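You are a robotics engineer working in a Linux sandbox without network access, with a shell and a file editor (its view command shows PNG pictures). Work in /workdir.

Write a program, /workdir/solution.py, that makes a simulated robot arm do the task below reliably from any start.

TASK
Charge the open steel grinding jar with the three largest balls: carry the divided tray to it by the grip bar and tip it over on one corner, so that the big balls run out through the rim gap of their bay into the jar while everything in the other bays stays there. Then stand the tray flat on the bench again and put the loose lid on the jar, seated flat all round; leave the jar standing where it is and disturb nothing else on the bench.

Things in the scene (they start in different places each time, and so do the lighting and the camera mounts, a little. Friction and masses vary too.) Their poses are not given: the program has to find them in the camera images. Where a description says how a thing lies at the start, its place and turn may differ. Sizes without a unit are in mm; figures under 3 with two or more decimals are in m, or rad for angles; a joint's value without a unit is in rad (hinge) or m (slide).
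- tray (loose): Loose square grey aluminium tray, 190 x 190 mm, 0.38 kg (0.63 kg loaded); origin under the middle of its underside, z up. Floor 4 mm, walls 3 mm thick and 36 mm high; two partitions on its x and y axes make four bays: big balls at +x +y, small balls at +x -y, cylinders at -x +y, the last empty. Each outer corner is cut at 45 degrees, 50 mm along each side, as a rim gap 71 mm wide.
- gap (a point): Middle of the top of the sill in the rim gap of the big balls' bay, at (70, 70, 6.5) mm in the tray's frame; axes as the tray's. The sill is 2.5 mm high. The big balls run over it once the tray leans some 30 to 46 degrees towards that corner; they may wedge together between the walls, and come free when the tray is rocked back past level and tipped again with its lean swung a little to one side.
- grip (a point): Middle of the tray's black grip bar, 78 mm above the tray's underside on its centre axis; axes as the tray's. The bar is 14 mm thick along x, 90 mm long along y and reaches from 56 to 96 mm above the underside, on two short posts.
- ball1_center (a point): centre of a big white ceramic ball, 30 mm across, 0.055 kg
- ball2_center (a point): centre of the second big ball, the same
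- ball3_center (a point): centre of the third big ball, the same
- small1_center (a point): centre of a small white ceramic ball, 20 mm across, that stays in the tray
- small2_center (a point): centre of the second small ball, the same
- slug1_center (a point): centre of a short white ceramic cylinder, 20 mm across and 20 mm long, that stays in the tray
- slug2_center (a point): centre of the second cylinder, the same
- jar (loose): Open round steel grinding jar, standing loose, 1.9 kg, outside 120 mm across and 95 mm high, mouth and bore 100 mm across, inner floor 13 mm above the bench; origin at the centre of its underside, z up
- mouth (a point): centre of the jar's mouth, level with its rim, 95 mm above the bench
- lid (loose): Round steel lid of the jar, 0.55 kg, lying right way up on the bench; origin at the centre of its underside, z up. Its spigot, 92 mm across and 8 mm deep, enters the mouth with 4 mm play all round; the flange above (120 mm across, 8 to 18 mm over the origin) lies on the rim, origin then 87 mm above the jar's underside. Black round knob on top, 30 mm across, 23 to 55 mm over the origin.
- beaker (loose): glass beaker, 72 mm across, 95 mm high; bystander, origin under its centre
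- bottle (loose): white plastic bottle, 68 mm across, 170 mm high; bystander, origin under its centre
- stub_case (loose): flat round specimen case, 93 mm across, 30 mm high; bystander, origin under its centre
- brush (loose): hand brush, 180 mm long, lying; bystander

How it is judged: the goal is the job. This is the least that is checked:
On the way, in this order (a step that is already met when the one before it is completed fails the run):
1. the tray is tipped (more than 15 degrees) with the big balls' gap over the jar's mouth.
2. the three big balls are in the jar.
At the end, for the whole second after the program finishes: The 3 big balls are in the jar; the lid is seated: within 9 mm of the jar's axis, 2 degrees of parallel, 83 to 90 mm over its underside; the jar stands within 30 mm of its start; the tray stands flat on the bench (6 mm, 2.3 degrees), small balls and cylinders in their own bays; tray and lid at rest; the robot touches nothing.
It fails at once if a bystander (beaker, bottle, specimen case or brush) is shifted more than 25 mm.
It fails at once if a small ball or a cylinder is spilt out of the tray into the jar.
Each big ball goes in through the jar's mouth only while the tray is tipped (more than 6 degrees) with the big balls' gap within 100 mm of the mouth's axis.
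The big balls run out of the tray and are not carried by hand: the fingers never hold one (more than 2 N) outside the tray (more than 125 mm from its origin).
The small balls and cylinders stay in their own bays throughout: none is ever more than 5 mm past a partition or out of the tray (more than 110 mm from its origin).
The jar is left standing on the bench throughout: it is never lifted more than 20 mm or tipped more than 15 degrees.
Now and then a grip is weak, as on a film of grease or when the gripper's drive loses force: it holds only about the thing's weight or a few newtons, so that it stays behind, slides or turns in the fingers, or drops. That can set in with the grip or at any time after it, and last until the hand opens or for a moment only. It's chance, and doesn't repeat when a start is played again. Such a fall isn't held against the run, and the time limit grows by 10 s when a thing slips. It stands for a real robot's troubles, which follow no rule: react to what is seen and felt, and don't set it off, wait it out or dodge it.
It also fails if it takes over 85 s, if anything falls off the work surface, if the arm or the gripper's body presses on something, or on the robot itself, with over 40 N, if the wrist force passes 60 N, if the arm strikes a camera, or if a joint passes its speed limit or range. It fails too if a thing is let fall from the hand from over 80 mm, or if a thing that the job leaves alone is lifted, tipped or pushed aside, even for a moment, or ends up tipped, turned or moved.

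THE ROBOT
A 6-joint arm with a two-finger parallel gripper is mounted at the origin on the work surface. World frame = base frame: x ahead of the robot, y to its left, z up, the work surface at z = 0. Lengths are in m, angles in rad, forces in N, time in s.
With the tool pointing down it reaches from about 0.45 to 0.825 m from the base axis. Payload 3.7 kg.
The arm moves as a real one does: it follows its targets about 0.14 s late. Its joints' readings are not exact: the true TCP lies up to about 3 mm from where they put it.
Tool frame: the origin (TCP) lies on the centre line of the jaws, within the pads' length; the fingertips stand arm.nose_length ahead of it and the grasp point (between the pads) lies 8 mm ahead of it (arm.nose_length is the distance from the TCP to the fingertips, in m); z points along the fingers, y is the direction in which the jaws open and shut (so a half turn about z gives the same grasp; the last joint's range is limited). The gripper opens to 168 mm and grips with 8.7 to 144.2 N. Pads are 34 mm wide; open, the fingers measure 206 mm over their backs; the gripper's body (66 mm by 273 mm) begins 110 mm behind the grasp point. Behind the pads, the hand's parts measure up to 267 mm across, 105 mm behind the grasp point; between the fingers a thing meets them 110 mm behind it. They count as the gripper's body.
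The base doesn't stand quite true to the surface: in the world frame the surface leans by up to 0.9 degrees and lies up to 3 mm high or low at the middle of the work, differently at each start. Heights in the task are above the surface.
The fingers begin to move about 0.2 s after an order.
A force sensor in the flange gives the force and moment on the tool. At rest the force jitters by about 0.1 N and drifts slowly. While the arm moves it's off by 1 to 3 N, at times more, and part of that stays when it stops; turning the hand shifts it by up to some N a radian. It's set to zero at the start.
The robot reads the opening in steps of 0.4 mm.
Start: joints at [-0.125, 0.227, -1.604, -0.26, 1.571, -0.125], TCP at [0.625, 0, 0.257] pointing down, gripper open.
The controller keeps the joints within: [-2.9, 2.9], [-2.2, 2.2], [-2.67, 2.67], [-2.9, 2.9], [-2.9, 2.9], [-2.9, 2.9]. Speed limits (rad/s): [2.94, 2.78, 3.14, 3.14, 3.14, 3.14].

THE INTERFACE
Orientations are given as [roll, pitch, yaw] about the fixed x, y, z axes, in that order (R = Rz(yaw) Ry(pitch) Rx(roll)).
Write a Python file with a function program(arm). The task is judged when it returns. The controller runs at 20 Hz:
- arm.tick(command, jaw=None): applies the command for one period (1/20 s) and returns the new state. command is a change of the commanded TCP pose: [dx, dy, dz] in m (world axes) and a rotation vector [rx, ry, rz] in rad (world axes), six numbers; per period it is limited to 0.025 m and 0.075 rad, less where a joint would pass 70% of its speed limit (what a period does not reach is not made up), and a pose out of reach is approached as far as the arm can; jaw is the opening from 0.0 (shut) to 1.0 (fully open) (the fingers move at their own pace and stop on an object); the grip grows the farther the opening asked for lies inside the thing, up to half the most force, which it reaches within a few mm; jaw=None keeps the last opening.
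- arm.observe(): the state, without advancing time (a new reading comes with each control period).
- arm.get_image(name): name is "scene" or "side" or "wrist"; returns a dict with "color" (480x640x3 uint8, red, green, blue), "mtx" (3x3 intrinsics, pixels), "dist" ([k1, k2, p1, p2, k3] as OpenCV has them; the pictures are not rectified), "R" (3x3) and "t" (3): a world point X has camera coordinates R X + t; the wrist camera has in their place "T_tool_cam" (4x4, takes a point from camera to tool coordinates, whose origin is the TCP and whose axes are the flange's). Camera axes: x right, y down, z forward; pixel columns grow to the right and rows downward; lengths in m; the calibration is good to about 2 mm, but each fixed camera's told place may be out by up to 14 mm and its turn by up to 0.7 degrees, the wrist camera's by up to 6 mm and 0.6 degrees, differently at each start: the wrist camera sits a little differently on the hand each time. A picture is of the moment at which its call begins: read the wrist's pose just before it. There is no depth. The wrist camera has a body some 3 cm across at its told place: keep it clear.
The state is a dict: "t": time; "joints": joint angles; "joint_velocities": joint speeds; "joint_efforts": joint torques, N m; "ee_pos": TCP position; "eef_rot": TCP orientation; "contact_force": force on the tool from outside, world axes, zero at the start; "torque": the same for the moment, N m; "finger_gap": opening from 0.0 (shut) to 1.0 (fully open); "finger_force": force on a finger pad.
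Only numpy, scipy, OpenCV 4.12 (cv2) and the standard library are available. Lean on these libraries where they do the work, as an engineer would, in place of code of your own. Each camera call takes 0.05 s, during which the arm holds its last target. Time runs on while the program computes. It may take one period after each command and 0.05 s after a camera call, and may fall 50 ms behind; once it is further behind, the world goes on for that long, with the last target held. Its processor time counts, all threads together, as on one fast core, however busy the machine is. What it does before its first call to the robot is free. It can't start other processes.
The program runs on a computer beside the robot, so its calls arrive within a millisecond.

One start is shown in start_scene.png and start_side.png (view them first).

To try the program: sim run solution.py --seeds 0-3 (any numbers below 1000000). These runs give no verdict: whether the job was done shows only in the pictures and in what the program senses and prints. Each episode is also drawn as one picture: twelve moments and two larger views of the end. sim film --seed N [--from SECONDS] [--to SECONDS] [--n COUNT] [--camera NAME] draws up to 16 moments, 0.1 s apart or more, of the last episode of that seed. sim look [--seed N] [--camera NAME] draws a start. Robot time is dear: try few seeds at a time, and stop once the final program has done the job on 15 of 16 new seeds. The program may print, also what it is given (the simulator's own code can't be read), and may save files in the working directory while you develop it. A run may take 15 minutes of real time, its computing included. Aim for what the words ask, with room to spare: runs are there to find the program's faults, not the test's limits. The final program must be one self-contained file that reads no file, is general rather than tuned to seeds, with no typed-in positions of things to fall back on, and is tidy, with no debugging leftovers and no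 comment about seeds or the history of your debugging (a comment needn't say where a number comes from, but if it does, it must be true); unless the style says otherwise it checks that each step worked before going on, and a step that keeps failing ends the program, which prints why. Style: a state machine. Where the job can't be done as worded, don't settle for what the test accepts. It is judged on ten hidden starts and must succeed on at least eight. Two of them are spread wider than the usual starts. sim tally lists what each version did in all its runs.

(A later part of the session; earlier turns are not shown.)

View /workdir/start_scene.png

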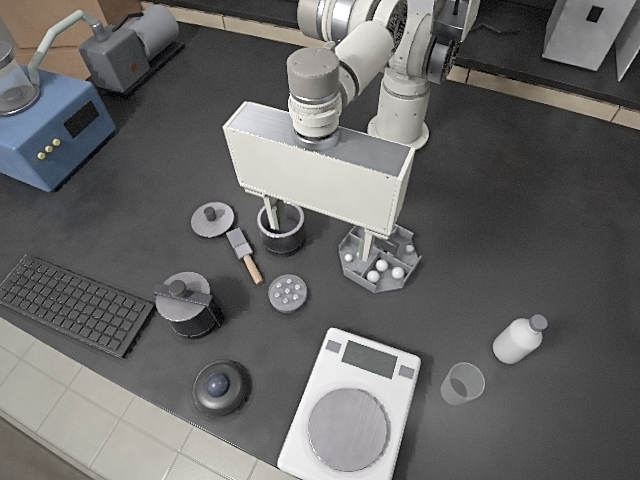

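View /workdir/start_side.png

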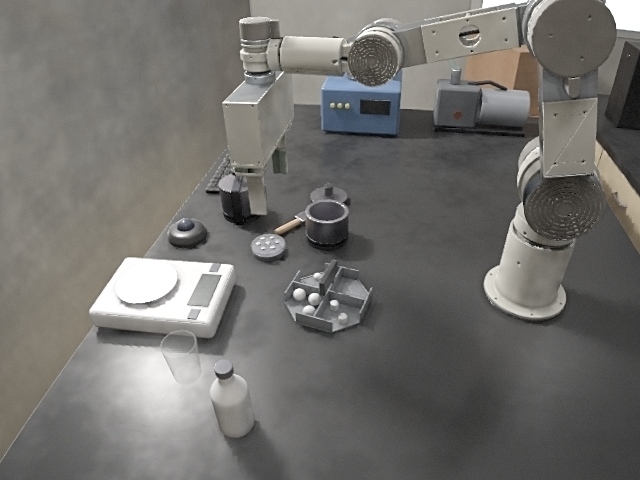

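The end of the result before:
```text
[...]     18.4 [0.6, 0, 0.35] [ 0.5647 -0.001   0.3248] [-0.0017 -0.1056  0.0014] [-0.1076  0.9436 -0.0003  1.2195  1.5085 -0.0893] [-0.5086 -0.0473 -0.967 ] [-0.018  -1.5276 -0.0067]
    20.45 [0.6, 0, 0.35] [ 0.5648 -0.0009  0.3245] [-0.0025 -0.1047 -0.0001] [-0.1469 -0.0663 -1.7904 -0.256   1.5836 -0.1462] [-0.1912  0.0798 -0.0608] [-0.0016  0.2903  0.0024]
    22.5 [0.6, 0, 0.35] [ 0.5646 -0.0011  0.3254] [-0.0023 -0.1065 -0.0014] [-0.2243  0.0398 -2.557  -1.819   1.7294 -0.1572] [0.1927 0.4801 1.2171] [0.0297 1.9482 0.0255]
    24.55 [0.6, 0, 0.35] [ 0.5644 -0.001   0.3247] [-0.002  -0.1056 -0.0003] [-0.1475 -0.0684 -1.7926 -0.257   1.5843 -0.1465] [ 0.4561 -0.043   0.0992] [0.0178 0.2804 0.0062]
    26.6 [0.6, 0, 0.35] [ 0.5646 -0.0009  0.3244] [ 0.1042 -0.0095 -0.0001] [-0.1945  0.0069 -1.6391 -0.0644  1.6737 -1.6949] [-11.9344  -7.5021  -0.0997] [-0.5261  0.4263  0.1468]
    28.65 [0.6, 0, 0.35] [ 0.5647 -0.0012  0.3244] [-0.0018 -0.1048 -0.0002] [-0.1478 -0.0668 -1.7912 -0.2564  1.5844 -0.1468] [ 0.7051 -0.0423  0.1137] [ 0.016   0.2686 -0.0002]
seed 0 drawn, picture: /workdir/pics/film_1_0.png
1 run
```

```bash
cd /workdir; cat > dev/kin.py <<'E'
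import pickle,numpy as np,cv2
from scipy.spatial.transform import Rotation as Ro
from scipy.optimize import least_squares
np.set_printoptions(precision=4,suppress=True)
ims,log=pickle.load(open('data/probe1.pkl','rb'))
w=[i[2]['color'][...,::-1] for i in ims if i[0]=='wrist']
cv2.imwrite('m0.png',np.vstack([np.hstack(w[:2]),np.hstack(w[2:4])]))
Q=np.array([s['joints'] for s in log]);P=np.array([s['ee_pos'] for s in log]);R=Ro.from_euler('xyz',[s['eef_rot'] for s in log])
import itertools
best=[]
for sg in itertools.product([1,-1],repeat=5):
  def rots(Q):
    A=[Ro.from_rotvec(np.outer(Q[:,0],[0,0,1]))]
    for k,ax in zip(range(1,6),([0,1,0],[0,1,0],[0,1,0],[0,0,1],[0,1,0])):
        A.append(A[-1]*Ro.from_rotvec(np.outer(Q[:,k]*sg[k-1],ax)))
    return A
  for a5,a6 in itertools.permutations(range(3),2):
    A=[Ro.from_rotvec(np.outer(Q[:,0],[0,0,1]))]
    for k,ax in zip(range(1,6),(1,1,1,a5,a6)):
        A.append(A[-1]*Ro.from_rotvec(np.outer(Q[:,k]*sg[k-1],np.eye(3)[ax])))
    D=A[-1].inv()*R; m=D.mean(); e=(D*m.inv()).magnitude().max()
    best.append((e,sg,a5,a6,m,A))
best.sort(key=lambda x:x[0])
for b in best[:4]: print(b[:4],b[4].as_matrix())
A=best[0][5]
M=np.concatenate([a.as_matrix() for a in A],2).reshape(-1,18)
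x,*_=np.linalg.lstsq(M,P.ravel(),rcond=1e-6);print(x.reshape(6,3),abs(M@x-P.ravel()).max())
E
python3 dev/kin.py
```

View /workdir/m0.png

View /workdir/pics/film_1_0.png

```text
(np.float64(1.0340581729882477e-15), (1, -1, 1, 1, -1), 2, 1) [[-0. -1. -0.]
 [ 0.  0. -1.]
 [ 1. -0.  0.]]
(np.float64(0.951552276831927), (1, -1, 1, -1, -1), 1, 2) [[ 0.9993 -0.0239  0.0301]
 [-0.025  -0.9989  0.039 ]
 [ 0.0291 -0.0397 -0.9988]]
(np.float64(0.9515522768319279), (1, -1, 1, 1, 1), 1, 2) [[-0.9989 -0.0239 -0.0397]
 [ 0.025  -0.9993 -0.0291]
 [-0.039  -0.0301  0.9988]]
(np.float64(1.3460599148900443), (1, 1, -1, -1, 1), 1, 2) [[-0.9846  0.0235 -0.1733]
 [-0.0282 -0.9993  0.0249]
 [-0.1726  0.0294  0.9845]]
[[-0.      0.0195  0.3096]
 [-0.      0.0195  0.3346]
 [-0.      0.0195  0.3257]
 [-0.      0.0195  0.1151]
 [ 0.     -0.1472  0.1151]
 [ 0.     -0.1472  0.    ]] 1.304512053934559e-15
```

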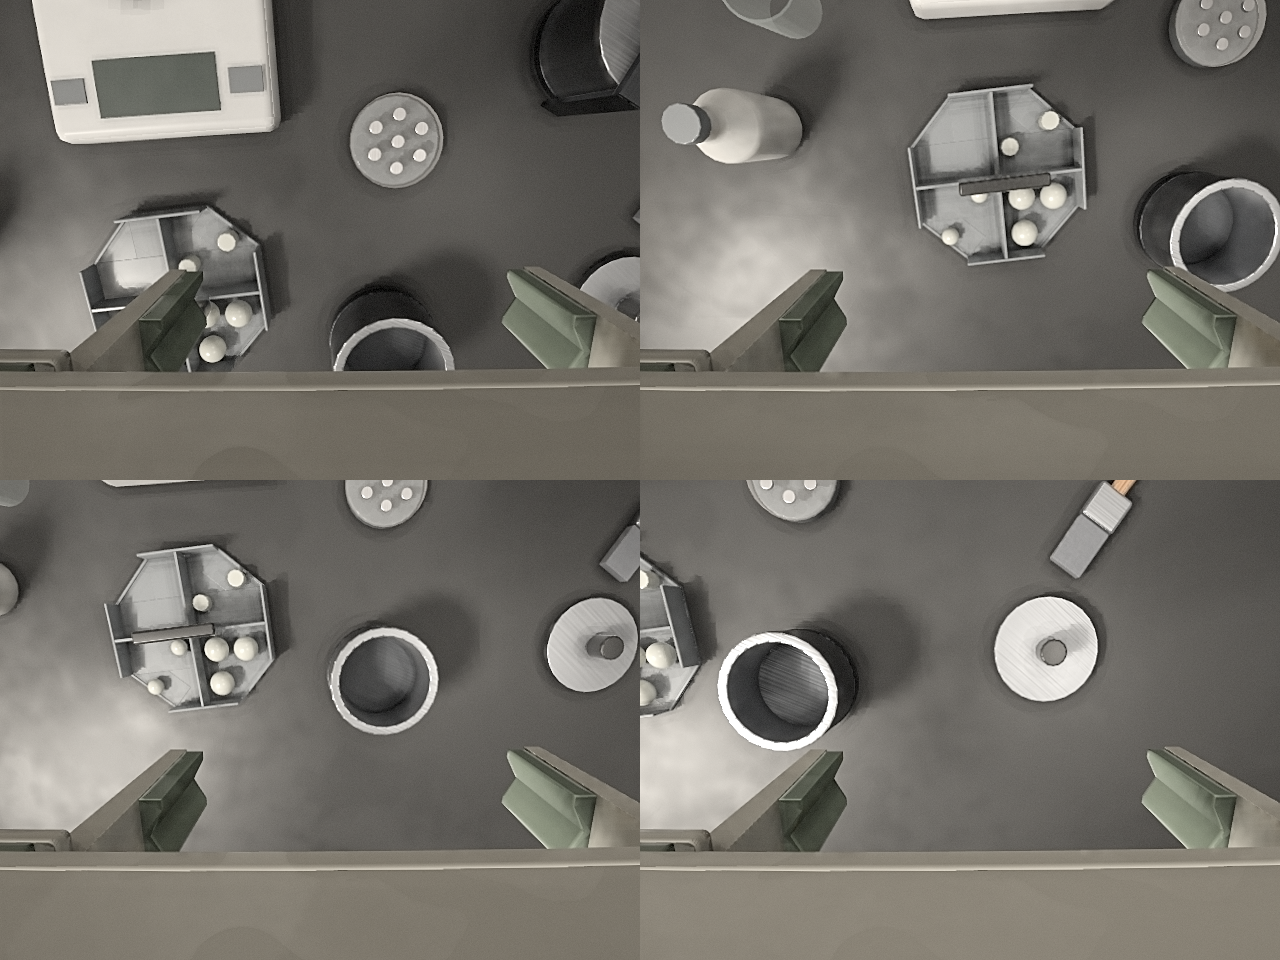

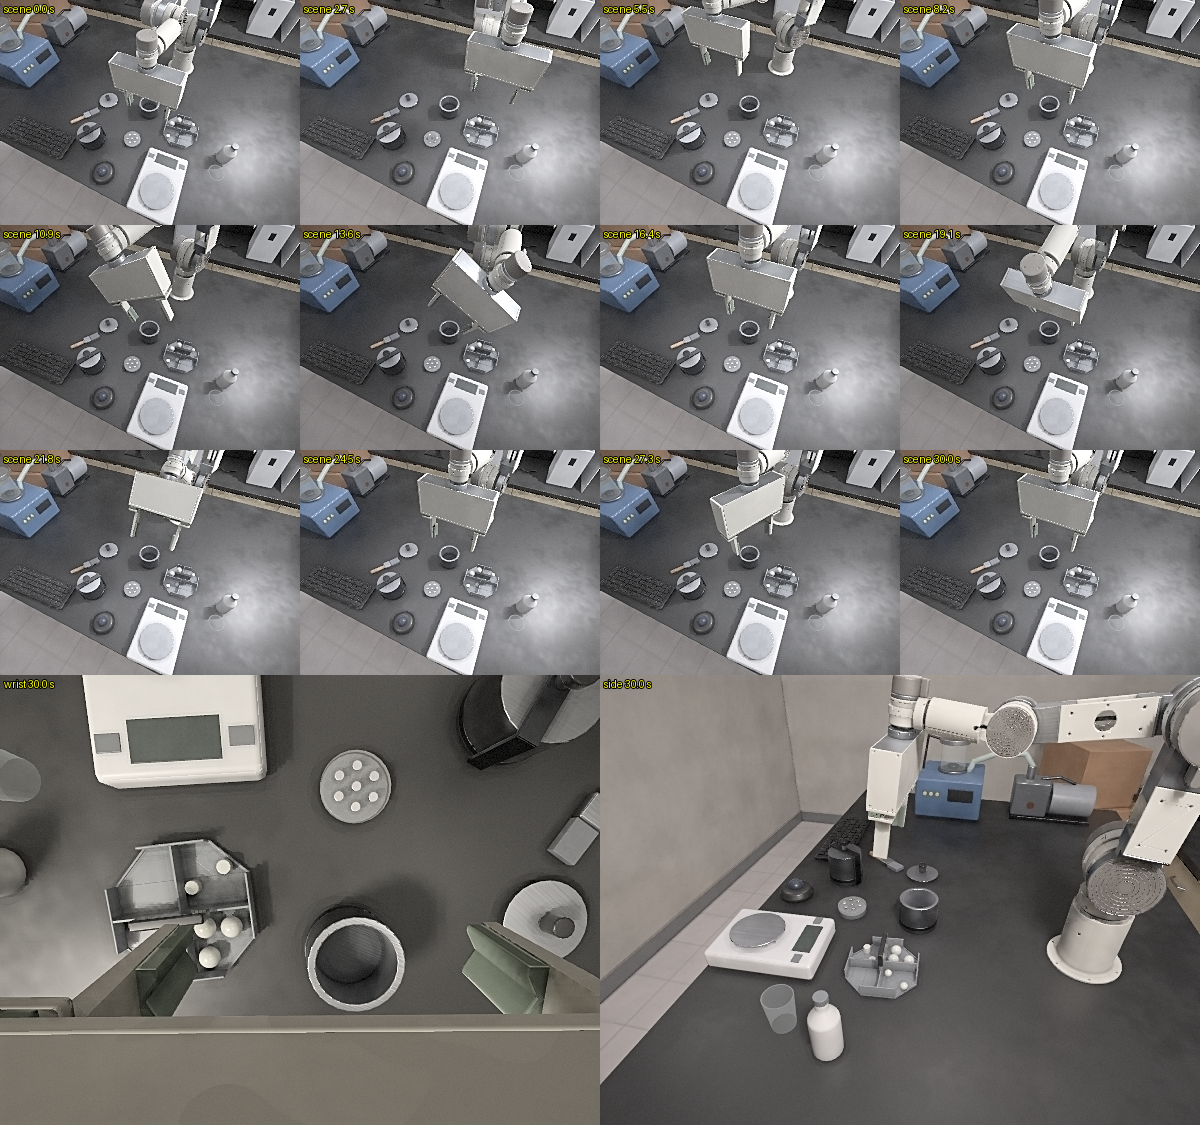

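```bash
cd /workdir; cat > dev/probe2.py <<'E'
import numpy as np, pickle, cv2, time
from scipy.spatial.transform import Rotation as Ro
def program(arm):
    s=arm.observe(); ims=[]
    def snap(n):
        s=arm.observe(); im=arm.get_image(n); ims.append((n,s,im)); return im
    snap('wrist')
    P=[np.array(s['ee_pos']),Ro.from_euler('xyz',s['eef_rot'])]
    R0=P[1]
    def go(p,R,T,jaw=None):
        n=int(T*20); p0,Ra=P; rv=(R*Ra.inv()).as_rotvec(); u0=0
        for i in range(1,n+1):
            x=i/n;u=x*x*(3-2*x)
            s=arm.tick(np.r_[(np.array(p)-p0)*(u-u0),rv*(u-u0)],jaw);u0=u
        P[:]=[np.array(p,float),R]
        for i in range(7): s=arm.tick(np.zeros(6))
    go([.51,0,.44],R0,1.1); snap('wrist');snap('scene');snap('side')
    go([.55,.2,.3],Ro.from_rotvec([0,0,1.2])*R0,1.6); snap('wrist')
    go([.52,-.16,.3],Ro.from_rotvec([0,0,-.4])*R0,1.9); snap('wrist')
    f='data/s_%d.pkl'%(int(ims[0][2]['mtx'][0,0]*1e4)); print(f)
    pickle.dump(ims,open(f,'wb'))
E
sim run dev/probe2.py --seeds 1-10 | grep -v drawn | grep -E "seed|data"
python3 -c "
import cv2,numpy as np,glob,pickle
w=[pickle.load(open(f,'rb'))[1][2]['color'][:380,:,::-1] for f in sorted(glob.glob('data/s_*'))]
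w+=[w[0]*0]*2
cv2.imwrite('m0.png',np.vstack([np.hstack(w[i:i+3]) for i in range(0,12,3)]))"
```

View /workdir/m0.png

```text
seed 1: ran (7.25 s)
    data/s_4173990.pkl
seed 2: ran (7.25 s)
    data/s_4173990.pkl
seed 3: ran (7.25 s)
    data/s_4173990.pkl
seed 4: ran (7.25 s)
    data/s_4173990.pkl
seed 5: ran (7.25 s)
    data/s_4173990.pkl
seed 6: ran (7.25 s)
    data/s_4173990.pkl
seed 7: ran (7.25 s)
    data/s_4173990.pkl
seed 8: ran (7.25 s)
    data/s_4173990.pkl
seed 9: ran (7.25 s)
    data/s_4173990.pkl
seed 10: ran (7.25 s)
    data/s_4173990.pkl
Traceback (most recent call last):
  File "<string>", line 5, in <module>
    cv2.imwrite('m0.png',np.vstack([np.hstack(w[i:i+3]) for i in range(0,12,3)]))
                                    ~~~~~~~~~^^^^^^^^^^
ValueError: need at least one array to concatenate
```

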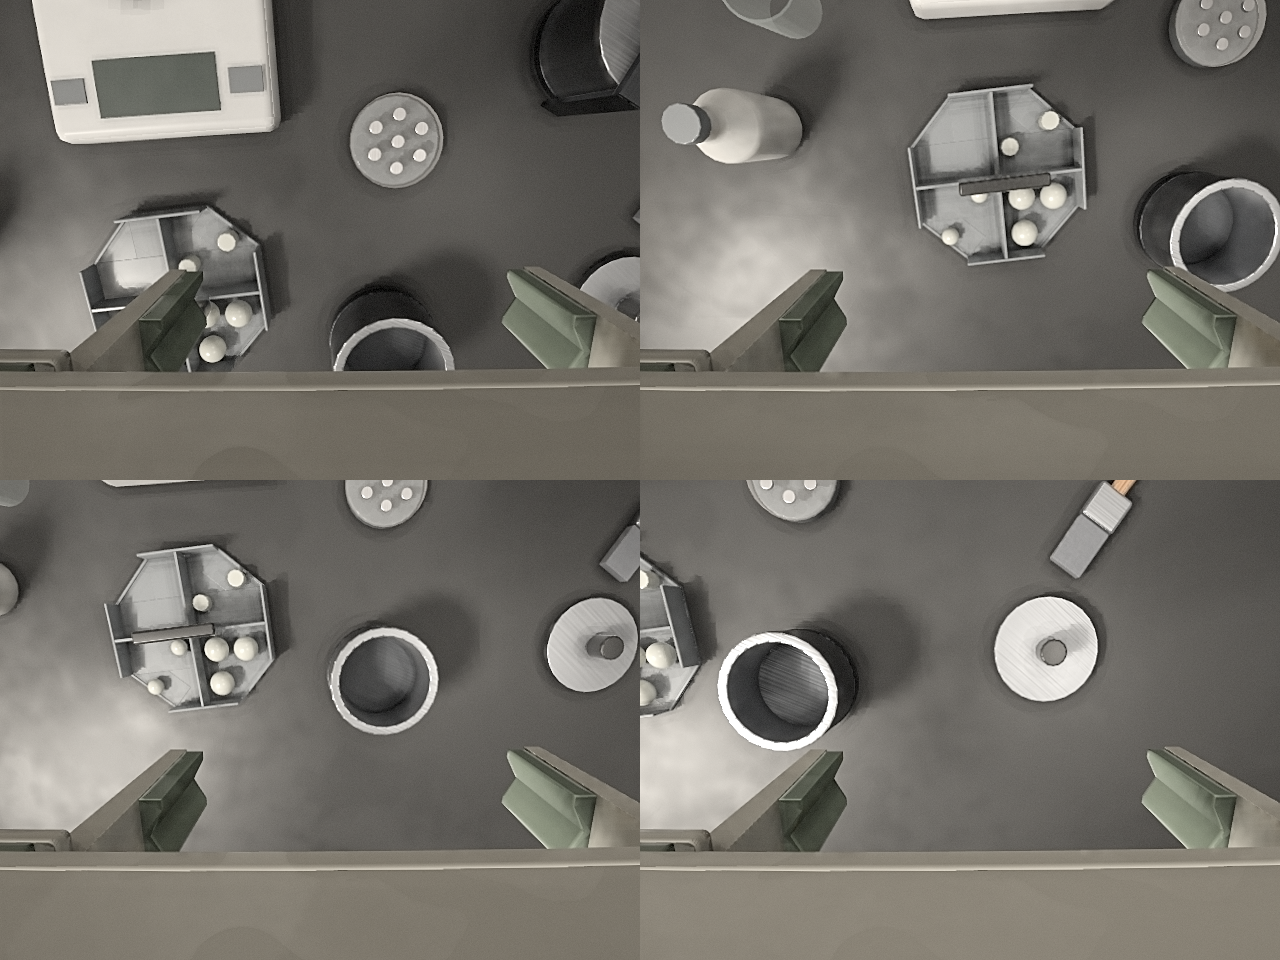

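```bash
cd /workdir; mv data/s_4173990.pkl data/s_0.pkl; sed -i "s/int(ims\[0\]\[2\]\['mtx'\]\[0,0\]\*1e4)/int(ims[0][2]['color'].sum())/" dev/probe2.py
sim run dev/probe2.py --seeds 1-8 | grep -v drawn | grep -E "seed|data"
python3 -c "
import cv2,numpy as np,glob,pickle
w=[pickle.load(open(f,'rb'))[1][2]['color'][:380,:,::-1] for f in sorted(glob.glob('data/s_*'))]
cv2.imwrite('m0.png',np.vstack([np.hstack(w[i:i+3]) for i in range(0,9,3)]))"
```

View /workdir/m0.png

```text
seed 1: ran (7.25 s)
    data/s_92562962.pkl
seed 2: ran (7.25 s)
    data/s_97899822.pkl
seed 3: ran (7.25 s)
    data/s_102105658.pkl
seed 4: ran (7.25 s)
    data/s_105758978.pkl
seed 5: ran (7.25 s)
    data/s_91963500.pkl
seed 6: ran (7.25 s)
    data/s_95705170.pkl
seed 7: ran (7.25 s)
    data/s_108255818.pkl
seed 8: ran (7.25 s)
    data/s_102650939.pkl
```

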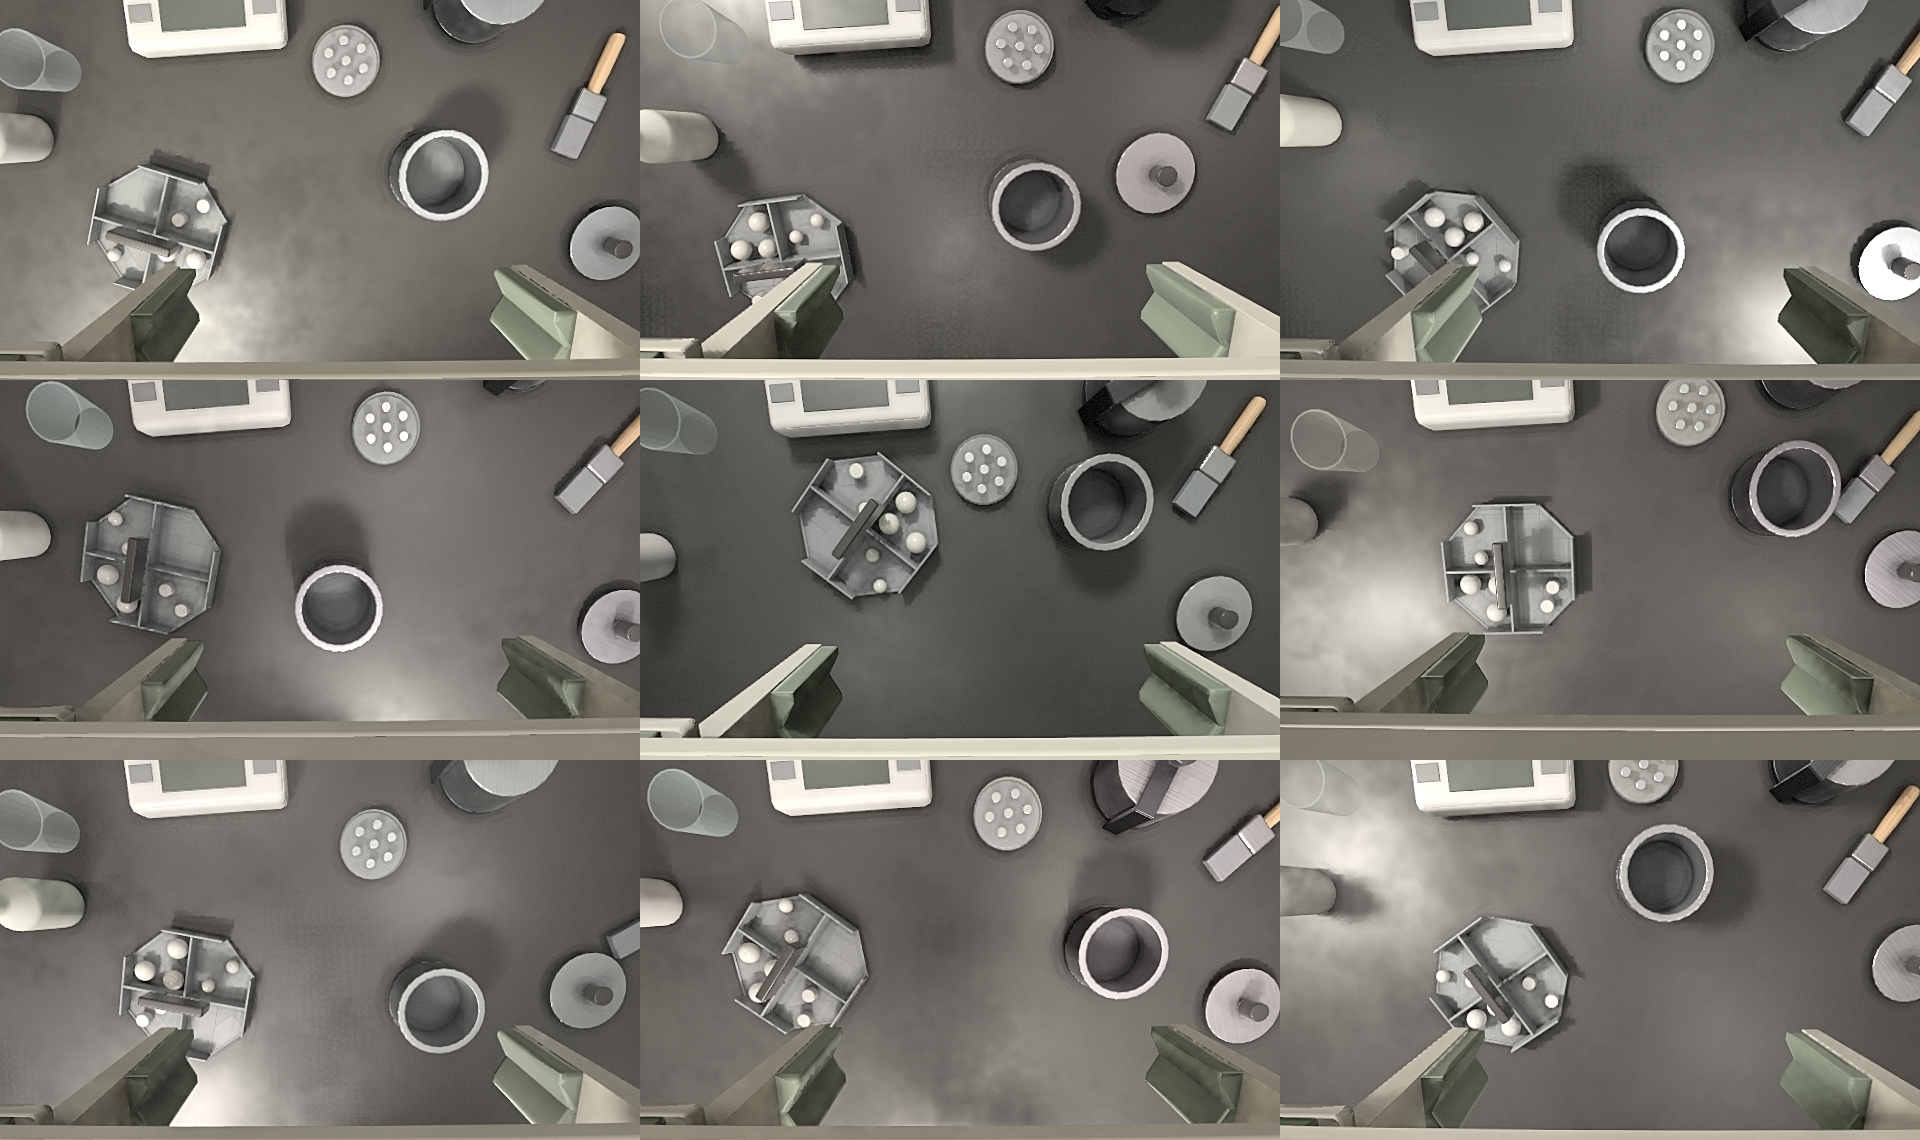

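```bash
cd /workdir; python3 -c "
import cv2,numpy as np,glob,pickle
from scipy.spatial.transform import Rotation as Ro
D=[pickle.load(open(f,'rb')) for f in sorted(glob.glob('data/s_*'))]
w=[d[4][2]['color'][:380,:,::-1] for d in D]
cv2.imwrite('m0.png',np.vstack([np.hstack(w[i:i+3]) for i in range(0,9,3)]))
ims,_=pickle.load(open('data/probe1.pkl','rb'))
w=[i[2]['color'][...,::-1] for i in ims if i[0]=='wrist']
cv2.imwrite('m1.png',np.hstack([cv2.resize(w[1][70:280,250:460],None,fx=4.5,fy=4.5,interpolation=cv2.INTER_CUBIC),cv2.resize(w[3][100:310,50:260],None,fx=4.5,fy=4.5,interpolation=cv2.INTER_CUBIC)]))
for d in D: print(d[0][2]['T_tool_cam'][:3].ravel().round(4))
"
```

View /workdir/m0.png

View /workdir/m1.png

```text
[-1.200e-03 -9.690e-01 -2.471e-01  8.370e-02  1.000e+00 -1.200e-03
 -2.000e-04 -1.890e-02 -1.000e-04 -2.471e-01  9.690e-01 -2.008e-01]
[-1.200e-03 -9.690e-01 -2.471e-01  8.370e-02  1.000e+00 -1.200e-03
 -2.000e-04 -1.890e-02 -1.000e-04 -2.471e-01  9.690e-01 -2.008e-01]
[-1.200e-03 -9.690e-01 -2.471e-01  8.370e-02  1.000e+00 -1.200e-03
 -2.000e-04 -1.890e-02 -1.000e-04 -2.471e-01  9.690e-01 -2.008e-01]
[-1.200e-03 -9.690e-01 -2.471e-01  8.370e-02  1.000e+00 -1.200e-03
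 -2.000e-04 -1.890e-02 -1.000e-04 -2.471e-01  9.690e-01 -2.008e-01]
[-1.200e-03 -9.690e-01 -2.471e-01  8.370e-02  1.000e+00 -1.200e-03
 -2.000e-04 -1.890e-02 -1.000e-04 -2.471e-01  9.690e-01 -2.008e-01]
[-1.200e-03 -9.690e-01 -2.471e-01  8.370e-02  1.000e+00 -1.200e-03
 -2.000e-04 -1.890e-02 -1.000e-04 -2.471e-01  9.690e-01 -2.008e-01]
[-1.200e-03 -9.690e-01 -2.471e-01  8.370e-02  1.000e+00 -1.200e-03
 -2.000e-04 -1.890e-02 -1.000e-04 -2.471e-01  9.690e-01 -2.008e-01]
[-1.200e-03 -9.690e-01 -2.471e-01  8.370e-02  1.000e+00 -1.200e-03
 -2.000e-04 -1.890e-02 -1.000e-04 -2.471e-01  9.690e-01 -2.008e-01]
[-1.200e-03 -9.690e-01 -2.471e-01  8.370e-02  1.000e+00 -1.200e-03
 -2.000e-04 -1.890e-02 -1.000e-04 -2.471e-01  9.690e-01 -2.008e-01]
```

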